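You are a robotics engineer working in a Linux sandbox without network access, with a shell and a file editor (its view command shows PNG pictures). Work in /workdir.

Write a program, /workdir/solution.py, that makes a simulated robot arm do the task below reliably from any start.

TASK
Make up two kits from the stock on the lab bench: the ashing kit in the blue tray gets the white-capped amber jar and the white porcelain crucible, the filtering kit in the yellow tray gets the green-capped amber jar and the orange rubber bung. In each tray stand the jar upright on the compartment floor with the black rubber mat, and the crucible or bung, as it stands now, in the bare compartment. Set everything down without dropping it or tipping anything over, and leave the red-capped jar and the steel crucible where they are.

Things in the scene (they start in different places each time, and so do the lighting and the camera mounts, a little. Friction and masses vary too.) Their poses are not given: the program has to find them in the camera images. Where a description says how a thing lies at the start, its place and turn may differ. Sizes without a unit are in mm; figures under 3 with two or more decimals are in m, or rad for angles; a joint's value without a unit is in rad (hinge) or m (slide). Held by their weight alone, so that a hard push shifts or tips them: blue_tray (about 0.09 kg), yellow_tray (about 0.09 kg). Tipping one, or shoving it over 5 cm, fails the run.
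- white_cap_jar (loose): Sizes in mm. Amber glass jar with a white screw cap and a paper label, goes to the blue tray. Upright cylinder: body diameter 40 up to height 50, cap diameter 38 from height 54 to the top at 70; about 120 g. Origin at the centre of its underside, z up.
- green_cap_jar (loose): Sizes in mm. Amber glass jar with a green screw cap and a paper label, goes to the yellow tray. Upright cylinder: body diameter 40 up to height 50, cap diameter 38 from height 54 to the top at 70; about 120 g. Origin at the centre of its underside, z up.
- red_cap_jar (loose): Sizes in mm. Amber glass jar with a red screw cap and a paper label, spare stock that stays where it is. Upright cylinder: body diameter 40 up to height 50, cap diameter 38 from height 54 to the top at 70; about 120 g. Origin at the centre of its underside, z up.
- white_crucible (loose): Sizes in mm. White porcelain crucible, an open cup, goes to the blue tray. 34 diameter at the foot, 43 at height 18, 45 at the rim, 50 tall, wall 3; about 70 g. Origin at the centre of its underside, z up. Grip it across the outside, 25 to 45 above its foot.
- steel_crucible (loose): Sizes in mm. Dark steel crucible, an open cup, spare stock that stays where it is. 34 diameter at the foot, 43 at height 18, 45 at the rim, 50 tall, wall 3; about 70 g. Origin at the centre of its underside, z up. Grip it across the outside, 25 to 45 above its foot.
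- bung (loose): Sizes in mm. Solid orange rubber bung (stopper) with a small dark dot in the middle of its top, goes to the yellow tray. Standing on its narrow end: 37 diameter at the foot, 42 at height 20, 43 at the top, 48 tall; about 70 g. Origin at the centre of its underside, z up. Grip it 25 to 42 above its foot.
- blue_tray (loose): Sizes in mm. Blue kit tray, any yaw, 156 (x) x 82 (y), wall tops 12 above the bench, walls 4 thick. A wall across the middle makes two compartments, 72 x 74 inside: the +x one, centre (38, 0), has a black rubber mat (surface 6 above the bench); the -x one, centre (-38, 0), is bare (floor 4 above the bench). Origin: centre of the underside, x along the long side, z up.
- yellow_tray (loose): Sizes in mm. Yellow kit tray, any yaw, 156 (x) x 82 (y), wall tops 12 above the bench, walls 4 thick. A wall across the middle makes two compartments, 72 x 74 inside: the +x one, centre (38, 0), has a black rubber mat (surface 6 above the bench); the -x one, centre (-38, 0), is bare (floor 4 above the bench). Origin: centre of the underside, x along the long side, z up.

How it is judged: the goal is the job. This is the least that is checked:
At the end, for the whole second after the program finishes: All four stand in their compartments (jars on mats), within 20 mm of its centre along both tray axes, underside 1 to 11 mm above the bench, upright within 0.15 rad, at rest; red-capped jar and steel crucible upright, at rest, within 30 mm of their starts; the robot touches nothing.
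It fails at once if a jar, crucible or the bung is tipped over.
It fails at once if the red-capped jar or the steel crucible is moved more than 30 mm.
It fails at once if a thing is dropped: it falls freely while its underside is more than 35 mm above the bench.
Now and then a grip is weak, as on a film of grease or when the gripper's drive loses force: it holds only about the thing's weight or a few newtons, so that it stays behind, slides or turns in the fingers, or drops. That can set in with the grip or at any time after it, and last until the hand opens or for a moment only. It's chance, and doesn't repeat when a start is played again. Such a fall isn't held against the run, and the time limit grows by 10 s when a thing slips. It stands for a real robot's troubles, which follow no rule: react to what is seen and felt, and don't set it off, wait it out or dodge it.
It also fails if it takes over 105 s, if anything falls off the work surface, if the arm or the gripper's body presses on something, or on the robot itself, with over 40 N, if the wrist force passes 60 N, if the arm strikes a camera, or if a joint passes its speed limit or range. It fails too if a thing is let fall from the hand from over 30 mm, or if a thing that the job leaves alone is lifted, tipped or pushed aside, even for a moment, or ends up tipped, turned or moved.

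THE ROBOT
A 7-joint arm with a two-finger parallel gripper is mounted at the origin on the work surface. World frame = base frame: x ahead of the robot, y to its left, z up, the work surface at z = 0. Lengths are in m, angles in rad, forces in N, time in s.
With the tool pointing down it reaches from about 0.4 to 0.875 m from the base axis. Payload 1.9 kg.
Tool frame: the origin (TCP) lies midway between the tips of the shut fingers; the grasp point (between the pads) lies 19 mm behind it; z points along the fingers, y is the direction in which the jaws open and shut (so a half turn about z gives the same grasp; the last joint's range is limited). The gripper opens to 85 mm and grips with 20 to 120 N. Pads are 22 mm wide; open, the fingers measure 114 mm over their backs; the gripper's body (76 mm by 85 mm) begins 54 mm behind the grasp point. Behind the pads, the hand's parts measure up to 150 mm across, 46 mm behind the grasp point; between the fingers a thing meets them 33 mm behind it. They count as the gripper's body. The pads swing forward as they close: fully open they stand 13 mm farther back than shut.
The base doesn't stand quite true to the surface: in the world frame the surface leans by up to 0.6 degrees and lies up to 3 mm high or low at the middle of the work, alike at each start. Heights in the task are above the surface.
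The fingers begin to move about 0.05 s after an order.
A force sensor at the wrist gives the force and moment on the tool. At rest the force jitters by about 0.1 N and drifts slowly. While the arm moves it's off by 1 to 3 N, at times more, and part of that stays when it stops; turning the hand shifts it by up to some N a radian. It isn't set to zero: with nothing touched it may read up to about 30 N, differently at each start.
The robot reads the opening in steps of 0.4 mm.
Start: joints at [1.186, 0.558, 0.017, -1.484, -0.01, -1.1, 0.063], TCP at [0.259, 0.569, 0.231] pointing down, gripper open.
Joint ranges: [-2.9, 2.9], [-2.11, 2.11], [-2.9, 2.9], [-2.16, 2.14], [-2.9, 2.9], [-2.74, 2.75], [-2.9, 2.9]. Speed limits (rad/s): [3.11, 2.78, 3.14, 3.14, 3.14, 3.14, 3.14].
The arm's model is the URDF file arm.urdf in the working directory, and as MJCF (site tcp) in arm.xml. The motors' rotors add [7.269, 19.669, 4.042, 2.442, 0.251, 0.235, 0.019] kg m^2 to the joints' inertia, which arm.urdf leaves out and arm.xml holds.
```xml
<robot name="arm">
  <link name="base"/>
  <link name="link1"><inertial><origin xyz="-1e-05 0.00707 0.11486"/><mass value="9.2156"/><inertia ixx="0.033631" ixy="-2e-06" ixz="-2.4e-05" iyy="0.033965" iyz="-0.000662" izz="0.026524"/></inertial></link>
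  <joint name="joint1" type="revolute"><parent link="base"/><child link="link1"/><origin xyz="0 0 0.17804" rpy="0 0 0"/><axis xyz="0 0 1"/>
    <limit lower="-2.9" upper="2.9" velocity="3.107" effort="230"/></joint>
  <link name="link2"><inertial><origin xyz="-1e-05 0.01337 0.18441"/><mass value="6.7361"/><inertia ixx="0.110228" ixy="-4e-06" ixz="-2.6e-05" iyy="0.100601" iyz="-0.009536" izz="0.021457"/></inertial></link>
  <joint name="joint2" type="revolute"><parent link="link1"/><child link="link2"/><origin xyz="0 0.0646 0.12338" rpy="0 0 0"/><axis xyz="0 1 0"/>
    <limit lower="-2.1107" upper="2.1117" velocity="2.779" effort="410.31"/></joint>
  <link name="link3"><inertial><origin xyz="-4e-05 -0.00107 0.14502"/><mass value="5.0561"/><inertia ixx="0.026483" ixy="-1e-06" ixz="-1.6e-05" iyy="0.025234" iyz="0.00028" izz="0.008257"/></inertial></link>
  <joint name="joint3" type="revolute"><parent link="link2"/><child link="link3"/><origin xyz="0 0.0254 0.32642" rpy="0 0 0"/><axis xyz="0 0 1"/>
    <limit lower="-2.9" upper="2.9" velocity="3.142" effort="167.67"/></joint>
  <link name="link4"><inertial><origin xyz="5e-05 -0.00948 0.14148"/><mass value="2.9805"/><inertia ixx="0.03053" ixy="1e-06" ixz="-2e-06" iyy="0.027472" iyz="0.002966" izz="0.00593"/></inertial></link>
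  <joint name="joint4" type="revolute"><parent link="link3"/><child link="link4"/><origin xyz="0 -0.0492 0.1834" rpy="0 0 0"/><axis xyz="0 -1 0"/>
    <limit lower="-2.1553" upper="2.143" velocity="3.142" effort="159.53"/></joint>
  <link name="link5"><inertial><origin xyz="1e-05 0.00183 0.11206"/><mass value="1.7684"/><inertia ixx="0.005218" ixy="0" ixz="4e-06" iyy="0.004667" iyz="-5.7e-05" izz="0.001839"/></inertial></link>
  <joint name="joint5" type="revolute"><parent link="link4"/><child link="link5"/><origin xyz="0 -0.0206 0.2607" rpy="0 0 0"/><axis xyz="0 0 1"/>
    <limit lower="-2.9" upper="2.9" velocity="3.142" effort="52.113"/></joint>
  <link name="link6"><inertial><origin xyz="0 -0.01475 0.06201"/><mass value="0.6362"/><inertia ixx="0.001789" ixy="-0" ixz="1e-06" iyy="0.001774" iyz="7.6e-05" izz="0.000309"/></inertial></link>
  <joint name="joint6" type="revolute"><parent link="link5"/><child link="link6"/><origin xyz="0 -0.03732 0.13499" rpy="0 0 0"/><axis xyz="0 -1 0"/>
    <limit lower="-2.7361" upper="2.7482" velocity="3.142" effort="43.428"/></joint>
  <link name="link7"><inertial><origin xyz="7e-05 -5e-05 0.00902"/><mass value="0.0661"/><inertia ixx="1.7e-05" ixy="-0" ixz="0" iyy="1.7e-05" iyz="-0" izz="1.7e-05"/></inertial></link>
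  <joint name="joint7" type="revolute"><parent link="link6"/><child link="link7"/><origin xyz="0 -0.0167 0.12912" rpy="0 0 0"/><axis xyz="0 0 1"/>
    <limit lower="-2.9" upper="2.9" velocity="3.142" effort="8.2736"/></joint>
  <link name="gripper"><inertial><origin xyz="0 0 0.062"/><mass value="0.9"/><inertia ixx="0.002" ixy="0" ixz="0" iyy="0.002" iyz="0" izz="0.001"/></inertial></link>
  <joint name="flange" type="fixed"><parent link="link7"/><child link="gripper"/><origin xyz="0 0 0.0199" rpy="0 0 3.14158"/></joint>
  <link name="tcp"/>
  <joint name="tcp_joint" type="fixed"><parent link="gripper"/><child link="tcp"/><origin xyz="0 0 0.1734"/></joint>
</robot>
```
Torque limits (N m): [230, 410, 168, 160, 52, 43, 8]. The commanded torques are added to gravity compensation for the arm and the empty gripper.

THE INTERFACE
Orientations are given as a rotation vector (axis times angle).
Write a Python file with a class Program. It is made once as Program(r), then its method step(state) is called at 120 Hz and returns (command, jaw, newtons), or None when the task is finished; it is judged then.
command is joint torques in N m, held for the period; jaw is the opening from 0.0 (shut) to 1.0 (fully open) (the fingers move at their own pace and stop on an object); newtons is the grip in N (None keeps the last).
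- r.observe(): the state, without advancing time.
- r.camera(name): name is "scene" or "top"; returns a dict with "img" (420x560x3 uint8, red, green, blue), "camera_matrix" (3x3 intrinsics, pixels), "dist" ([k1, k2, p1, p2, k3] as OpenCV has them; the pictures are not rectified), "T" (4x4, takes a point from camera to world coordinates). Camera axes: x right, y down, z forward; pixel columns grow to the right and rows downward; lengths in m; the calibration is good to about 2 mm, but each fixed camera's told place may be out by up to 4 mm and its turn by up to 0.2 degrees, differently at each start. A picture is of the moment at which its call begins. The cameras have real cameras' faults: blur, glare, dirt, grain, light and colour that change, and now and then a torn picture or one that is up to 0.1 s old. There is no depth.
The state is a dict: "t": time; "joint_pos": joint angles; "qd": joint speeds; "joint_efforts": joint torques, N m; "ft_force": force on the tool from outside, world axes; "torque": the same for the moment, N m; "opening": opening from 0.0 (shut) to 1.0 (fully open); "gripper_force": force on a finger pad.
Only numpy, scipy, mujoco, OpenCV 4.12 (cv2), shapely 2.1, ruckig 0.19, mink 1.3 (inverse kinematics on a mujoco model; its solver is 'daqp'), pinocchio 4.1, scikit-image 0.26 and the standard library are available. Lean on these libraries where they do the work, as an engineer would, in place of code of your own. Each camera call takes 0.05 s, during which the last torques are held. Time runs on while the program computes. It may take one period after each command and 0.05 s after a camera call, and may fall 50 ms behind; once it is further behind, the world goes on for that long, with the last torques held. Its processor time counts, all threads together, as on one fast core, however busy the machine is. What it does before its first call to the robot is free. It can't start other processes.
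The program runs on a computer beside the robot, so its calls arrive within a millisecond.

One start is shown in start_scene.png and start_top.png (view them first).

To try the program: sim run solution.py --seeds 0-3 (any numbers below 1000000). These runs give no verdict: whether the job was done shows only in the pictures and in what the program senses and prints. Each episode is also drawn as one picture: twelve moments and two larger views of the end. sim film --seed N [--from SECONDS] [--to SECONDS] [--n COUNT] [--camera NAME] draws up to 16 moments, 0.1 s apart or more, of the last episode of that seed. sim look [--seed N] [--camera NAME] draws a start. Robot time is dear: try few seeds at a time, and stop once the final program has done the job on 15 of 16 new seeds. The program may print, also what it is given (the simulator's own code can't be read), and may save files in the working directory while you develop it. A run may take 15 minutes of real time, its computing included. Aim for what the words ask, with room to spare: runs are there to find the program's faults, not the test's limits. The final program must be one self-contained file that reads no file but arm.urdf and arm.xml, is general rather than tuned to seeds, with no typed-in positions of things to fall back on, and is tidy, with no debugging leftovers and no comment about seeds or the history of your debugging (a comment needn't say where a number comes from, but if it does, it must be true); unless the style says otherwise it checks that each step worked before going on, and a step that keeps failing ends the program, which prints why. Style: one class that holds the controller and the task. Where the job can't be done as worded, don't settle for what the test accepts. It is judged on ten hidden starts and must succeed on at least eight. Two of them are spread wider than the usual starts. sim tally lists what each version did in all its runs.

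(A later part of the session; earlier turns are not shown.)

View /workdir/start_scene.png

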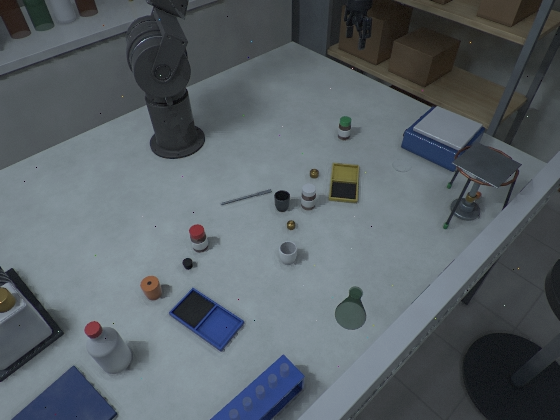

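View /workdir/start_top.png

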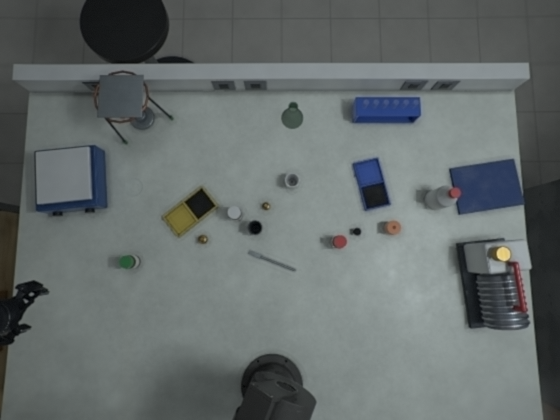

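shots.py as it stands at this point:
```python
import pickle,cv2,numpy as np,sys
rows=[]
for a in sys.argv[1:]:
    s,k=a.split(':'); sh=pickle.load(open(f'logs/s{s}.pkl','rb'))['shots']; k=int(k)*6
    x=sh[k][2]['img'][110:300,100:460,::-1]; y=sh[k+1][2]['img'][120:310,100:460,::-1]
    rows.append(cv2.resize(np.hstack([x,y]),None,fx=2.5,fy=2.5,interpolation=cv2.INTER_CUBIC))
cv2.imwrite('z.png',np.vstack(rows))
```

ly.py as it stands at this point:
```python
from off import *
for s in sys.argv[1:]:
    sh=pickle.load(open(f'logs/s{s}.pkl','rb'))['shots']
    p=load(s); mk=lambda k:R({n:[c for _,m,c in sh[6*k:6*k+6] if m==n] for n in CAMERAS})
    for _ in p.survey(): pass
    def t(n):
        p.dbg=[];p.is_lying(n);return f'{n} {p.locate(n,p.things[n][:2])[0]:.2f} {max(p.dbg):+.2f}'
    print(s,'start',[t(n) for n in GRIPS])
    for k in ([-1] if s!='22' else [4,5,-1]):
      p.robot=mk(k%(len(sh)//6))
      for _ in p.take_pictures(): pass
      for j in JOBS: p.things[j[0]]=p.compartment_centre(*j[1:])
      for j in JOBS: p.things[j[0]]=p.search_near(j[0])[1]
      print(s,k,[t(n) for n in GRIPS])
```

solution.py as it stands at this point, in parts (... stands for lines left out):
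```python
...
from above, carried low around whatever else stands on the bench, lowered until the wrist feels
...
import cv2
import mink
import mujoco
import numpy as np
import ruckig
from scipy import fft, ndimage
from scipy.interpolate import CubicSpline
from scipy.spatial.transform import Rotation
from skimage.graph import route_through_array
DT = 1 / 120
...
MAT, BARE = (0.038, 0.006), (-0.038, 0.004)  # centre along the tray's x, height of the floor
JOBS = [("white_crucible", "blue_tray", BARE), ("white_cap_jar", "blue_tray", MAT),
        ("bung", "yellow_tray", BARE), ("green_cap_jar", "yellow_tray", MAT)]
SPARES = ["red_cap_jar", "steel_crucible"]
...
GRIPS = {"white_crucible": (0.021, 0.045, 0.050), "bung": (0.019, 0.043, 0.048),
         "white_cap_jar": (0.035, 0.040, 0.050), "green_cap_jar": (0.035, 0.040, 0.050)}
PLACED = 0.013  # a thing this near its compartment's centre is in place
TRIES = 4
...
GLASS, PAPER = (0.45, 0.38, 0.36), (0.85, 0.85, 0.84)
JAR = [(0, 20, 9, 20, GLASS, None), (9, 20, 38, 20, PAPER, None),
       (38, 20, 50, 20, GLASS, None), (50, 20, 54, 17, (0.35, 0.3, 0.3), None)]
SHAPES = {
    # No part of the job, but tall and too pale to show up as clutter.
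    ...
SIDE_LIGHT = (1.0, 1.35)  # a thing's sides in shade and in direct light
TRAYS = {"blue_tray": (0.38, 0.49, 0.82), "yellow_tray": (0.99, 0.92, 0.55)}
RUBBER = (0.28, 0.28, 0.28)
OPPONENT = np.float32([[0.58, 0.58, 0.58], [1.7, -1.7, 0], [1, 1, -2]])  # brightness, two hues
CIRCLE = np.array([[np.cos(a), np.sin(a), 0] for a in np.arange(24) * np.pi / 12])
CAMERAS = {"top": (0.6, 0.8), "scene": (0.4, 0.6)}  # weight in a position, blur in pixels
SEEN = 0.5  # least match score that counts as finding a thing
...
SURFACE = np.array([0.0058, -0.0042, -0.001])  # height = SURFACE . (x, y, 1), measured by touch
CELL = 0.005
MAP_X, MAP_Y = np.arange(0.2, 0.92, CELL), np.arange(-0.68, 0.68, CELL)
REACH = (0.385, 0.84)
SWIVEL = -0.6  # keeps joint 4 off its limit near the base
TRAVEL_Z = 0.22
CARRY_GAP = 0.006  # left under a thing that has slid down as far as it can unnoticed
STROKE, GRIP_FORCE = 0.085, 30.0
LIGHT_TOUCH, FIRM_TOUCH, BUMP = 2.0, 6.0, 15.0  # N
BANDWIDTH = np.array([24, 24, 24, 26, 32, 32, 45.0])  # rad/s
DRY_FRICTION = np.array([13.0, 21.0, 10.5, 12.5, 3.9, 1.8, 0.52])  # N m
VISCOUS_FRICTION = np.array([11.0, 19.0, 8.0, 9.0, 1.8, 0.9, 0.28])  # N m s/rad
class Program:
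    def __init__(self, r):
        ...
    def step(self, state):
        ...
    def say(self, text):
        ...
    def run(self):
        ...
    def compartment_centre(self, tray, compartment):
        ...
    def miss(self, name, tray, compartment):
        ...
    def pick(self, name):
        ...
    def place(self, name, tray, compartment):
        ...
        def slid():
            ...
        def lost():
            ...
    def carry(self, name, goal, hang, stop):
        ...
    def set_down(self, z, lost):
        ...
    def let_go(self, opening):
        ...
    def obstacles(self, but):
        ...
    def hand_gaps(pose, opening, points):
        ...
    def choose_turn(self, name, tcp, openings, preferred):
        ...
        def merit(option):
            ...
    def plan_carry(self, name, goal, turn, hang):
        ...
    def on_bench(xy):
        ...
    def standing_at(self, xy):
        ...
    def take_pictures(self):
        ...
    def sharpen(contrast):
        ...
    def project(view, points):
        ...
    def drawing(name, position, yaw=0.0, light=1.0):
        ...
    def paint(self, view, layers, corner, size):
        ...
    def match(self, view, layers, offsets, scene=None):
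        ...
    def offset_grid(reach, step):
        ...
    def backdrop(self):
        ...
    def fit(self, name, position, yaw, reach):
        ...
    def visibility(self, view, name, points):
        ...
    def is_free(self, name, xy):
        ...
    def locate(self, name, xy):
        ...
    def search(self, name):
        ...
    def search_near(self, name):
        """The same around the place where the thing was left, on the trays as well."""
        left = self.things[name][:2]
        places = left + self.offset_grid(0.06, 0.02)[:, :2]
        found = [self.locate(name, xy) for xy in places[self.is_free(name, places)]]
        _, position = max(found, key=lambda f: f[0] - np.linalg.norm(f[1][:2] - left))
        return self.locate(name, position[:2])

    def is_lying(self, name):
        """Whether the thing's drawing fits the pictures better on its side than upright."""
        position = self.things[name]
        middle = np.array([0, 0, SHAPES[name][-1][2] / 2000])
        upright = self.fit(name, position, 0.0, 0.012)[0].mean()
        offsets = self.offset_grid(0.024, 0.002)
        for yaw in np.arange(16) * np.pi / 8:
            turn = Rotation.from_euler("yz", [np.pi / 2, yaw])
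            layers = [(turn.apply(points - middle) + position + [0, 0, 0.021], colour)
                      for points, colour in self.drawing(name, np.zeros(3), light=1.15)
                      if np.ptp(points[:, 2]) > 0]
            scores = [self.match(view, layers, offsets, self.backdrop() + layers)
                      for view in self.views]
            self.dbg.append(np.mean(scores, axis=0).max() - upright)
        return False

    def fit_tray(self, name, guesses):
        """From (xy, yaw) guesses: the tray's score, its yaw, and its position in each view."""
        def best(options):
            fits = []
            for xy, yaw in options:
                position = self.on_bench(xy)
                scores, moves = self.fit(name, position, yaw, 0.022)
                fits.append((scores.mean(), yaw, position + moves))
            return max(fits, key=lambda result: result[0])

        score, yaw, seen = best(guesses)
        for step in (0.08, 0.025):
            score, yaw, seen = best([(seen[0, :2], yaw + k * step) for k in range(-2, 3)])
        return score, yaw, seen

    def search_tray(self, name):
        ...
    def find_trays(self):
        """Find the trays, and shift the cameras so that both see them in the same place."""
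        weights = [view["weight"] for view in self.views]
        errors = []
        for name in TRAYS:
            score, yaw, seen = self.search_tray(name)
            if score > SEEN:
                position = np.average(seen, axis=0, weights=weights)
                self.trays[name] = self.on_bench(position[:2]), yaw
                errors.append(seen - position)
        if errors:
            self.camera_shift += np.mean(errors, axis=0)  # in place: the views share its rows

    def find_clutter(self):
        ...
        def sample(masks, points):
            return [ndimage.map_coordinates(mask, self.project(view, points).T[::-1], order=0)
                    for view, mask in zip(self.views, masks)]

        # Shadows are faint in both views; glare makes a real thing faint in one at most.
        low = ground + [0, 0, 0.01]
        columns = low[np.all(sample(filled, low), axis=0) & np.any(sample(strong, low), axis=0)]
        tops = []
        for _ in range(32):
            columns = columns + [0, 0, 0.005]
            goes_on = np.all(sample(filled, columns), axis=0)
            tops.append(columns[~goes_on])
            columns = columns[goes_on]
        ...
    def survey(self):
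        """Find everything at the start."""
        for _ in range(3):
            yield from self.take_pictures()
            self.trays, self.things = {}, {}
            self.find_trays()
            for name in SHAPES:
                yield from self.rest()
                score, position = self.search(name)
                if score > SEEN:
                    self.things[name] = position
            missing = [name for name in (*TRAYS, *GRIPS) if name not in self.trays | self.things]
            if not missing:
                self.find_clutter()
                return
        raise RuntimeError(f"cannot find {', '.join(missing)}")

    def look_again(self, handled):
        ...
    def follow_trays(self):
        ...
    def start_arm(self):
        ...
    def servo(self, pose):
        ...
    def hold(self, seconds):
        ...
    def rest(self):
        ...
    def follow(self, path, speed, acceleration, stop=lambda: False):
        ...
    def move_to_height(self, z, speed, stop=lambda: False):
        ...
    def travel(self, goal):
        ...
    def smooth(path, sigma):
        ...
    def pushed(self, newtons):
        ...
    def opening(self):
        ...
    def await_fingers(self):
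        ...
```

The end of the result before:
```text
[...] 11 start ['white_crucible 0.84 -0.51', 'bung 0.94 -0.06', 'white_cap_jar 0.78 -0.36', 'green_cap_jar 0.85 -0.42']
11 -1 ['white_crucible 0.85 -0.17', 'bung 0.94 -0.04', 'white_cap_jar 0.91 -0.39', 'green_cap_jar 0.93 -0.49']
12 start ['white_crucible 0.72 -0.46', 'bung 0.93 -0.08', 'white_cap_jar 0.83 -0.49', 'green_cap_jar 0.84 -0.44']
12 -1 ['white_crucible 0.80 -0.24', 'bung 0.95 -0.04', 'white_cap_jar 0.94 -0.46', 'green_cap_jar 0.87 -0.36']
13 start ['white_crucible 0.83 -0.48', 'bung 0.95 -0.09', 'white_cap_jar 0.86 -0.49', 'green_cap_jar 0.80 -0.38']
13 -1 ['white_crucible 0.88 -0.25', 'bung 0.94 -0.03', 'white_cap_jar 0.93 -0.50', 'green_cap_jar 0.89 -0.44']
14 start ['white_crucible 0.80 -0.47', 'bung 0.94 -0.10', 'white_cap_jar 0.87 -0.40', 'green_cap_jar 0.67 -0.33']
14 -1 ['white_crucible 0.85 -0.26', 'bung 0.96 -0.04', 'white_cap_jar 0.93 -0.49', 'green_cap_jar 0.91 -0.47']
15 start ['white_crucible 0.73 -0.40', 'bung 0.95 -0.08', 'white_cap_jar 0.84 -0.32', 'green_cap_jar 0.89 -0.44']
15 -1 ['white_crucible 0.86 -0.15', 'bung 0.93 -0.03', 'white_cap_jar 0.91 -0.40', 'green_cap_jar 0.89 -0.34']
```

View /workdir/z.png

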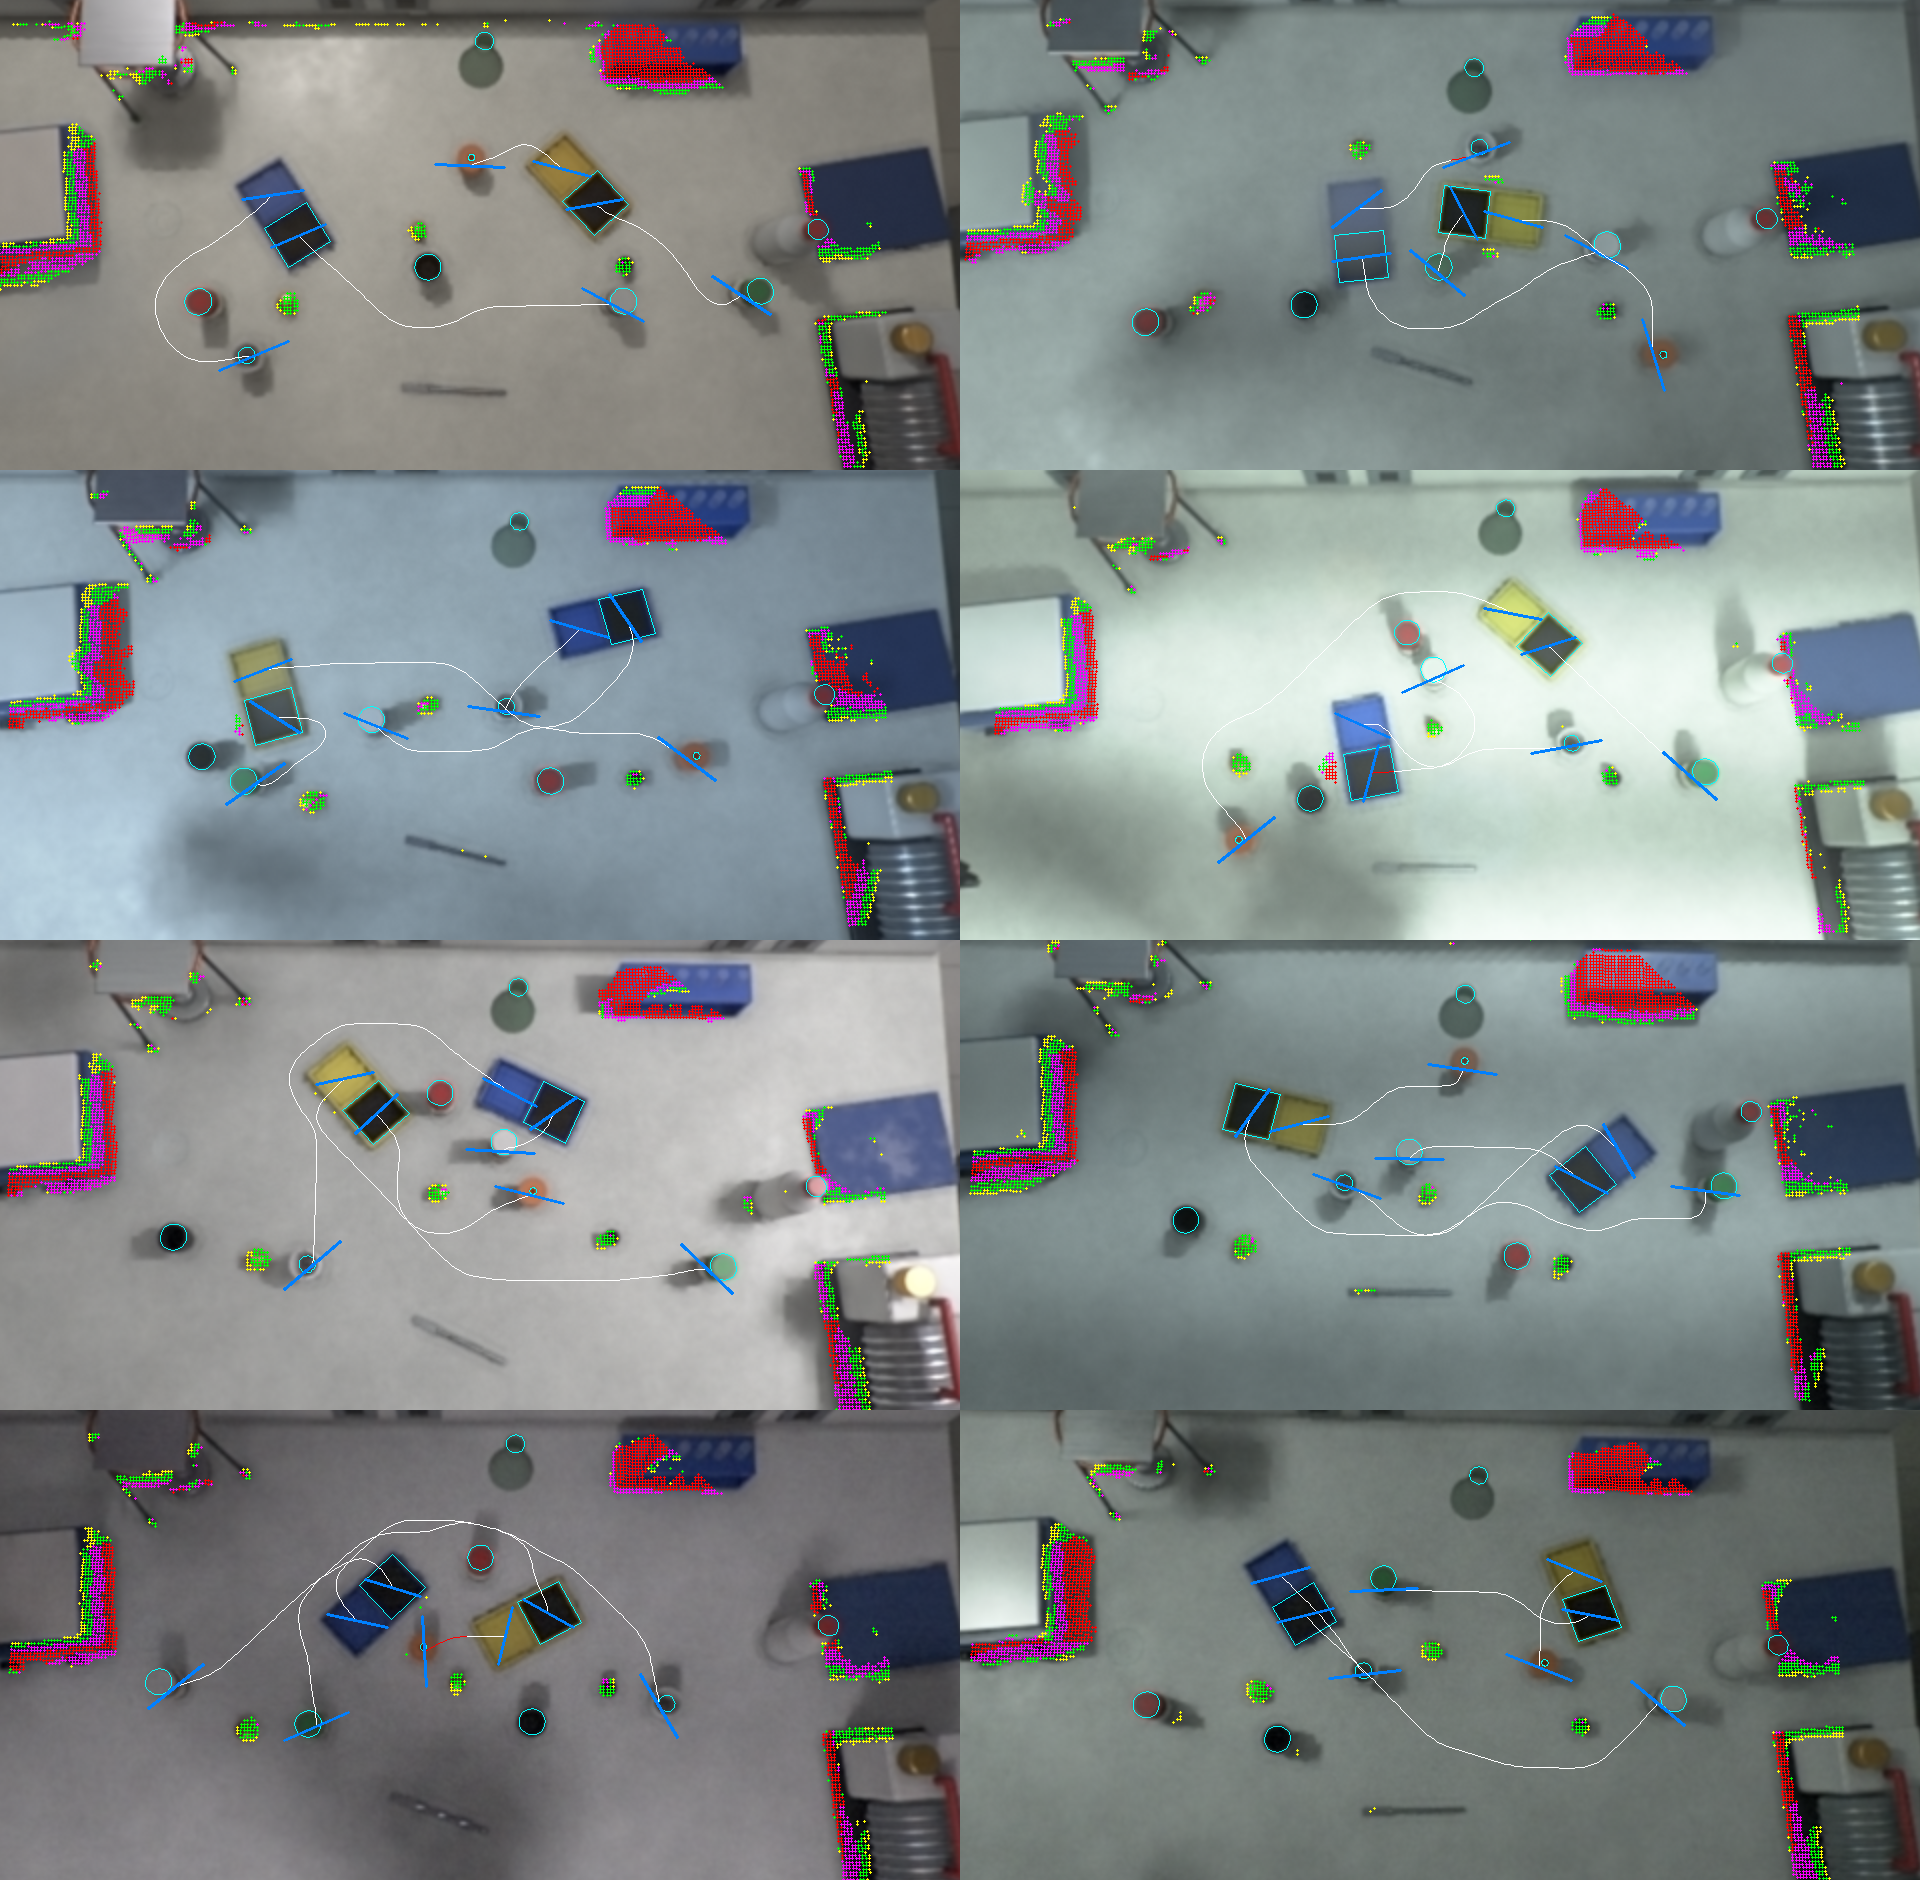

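```bash
cd /workdir; python - <<'E'
s=open('solution.py').read()
def rep(a,b):
    global s
    assert s.count(a)==1,a
    s=s.replace(a,b)
def span(a,b,new):
    global s
    i=s.index(a); j=s.index(b,i); s=s[:i]+new+s[j:]
span("    def is_lying(","    def fit_tray(",'''    def shows_dot(self, position):
        """Whether the bung's dot is on top; by outline alone it looks much the same on its side."""
        top = position + [0, 0, 0.048] + self.offset_grid(0.005, 0.001)
        depths = []
        for view in self.views:
            middle, ring = (ndimage.map_coordinates(view["contrast"][..., 0],
                                                    self.project(view, points).T[::-1], order=1)
                            for points in (top, top[:, None] + 0.012 * CIRCLE))
            depths.append((np.percentile(ring, 15, axis=0) - middle).max())
        self.dbg = depths
        return np.mean(depths) > 0.1

''')
rep('''            goes_on = np.all(sample(filled, columns), axis=0)
''','''            goes_on = np.all(sample(filled, columns), axis=0)
            goes_on &= sample(strong, columns)[0] | (columns[:, 2] < 0.035)
''')
rep("            if score > SEEN:\n                self.things[handled]",'            if score > SEEN and (handled != "bung" or self.shows_dot(position)):\n                self.things[handled]')
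open('solution.py','w').write(s)
s=open('ly.py').read()
s=s.replace("p.dbg=[];p.is_lying(n);return f'{n} {p.locate(n,p.things[n][:2])[0]:.2f} {max(p.dbg):+.2f}'","p.shows_dot(p.things[n]);return np.array(p.dbg)").replace("for n in GRIPS","for n in ['bung']").replace("for j in JOBS: p.things[j[0]]=p.search_near(j[0])[1]","p.things['bung']=p.search_near('bung')[1]")
open('ly.py','w').write(s)
E
export OMP_NUM_THREADS=1; python ly.py 22 1 2 10 21 > a.txt & python ly.py 11 12 13 14 15 >b.txt & python off.py 21 0 5 11  | grep -v room; wait; cat a.txt b.txt; python - <<'E'
import cv2,numpy as np,subprocess
a=cv2.imread('z.png'); subprocess.run('python shots.py 22:6',shell=True); b=cv2.imread('z.png')
cv2.imwrite('z.png',np.vstack([a[:,:1800],b]))
E
```

View /workdir/z.png

```text
21 8.8s flask 0.87/0.22 bottle 0.88/0.55 steel_cru 0.85/0.49 bung 0.87/0.59 red_cap_j 0.91/0.58 green_cap 0.87/0.38 white_cap 0.85/0.39 white_cru 0.76/0.47 0.90 0.88 [-3.6 -0.6] rmin 0.480
0 9.0s flask 0.92/0.32 bottle 0.95/0.59 steel_cru 0.89/0.41 bung 0.96/0.59 red_cap_j 0.89/0.58 green_cap 0.85/0.40 white_cap 0.81/0.44 white_cru 0.68/0.42 0.77 0.86 [-5.1  0.9] rmin 0.492
5 8.7s flask 0.90/0.32 bottle 0.88/0.60 steel_cru 0.88/0.46 bung 0.96/0.60 red_cap_j 0.94/0.57 green_cap 0.88/0.39 white_cap 0.81/0.41 white_cru 0.83/0.51 0.89 0.86 [-0.3  0.3] rmin 0.518
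11 8.8s flask 0.93/0.29 bottle 0.81/0.55 steel_cru 0.92/0.48 bung 0.94/0.62 red_cap_j 0.88/0.55 green_cap 0.85/0.37 white_cap 0.79/0.47 white_cru 0.84/0.47 0.94 0.87 [ 0.  -1.5] rmin 0.437
22 start [array([0.12 , 0.506], dtype=float32)]
22 4 [array([-0.036, -0.094], dtype=float32)]
22 5 [array([-0.061, -0.105], dtype=float32)]
22 -1 [array([-0.186, -0.089], dtype=float32)]
1 start [array([0.551, 0.406], dtype=float32)]
1 -1 [array([0.451, 0.455], dtype=float32)]
2 start [array([0.636, 0.517], dtype=float32)]
2 -1 [array([0.62 , 0.543], dtype=float32)]
10 start [array([0.598, 0.388], dtype=float32)]
10 -1 [array([0.593, 0.553], dtype=float32)]
21 start [array([0.564, 0.308], dtype=float32)]
21 -1 [array([-0.009,  0.258], dtype=float32)]
11 start [array([0.497, 0.614], dtype=float32)]
11 -1 [array([0.481, 0.532], dtype=float32)]
12 start [array([0.661, 0.658], dtype=float32)]
12 -1 [array([0.69 , 0.631], dtype=float32)]
13 start [array([0.602, 0.635], dtype=float32)]
13 -1 [array([0.558, 0.372], dtype=float32)]
14 start [array([0.43 , 0.576], dtype=float32)]
14 -1 [array([0.545, 0.585], dtype=float32)]
15 start [array([0.487, 0.519], dtype=float32)]
15 -1 [array([0.463, 0.57 ], dtype=float32)]
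```

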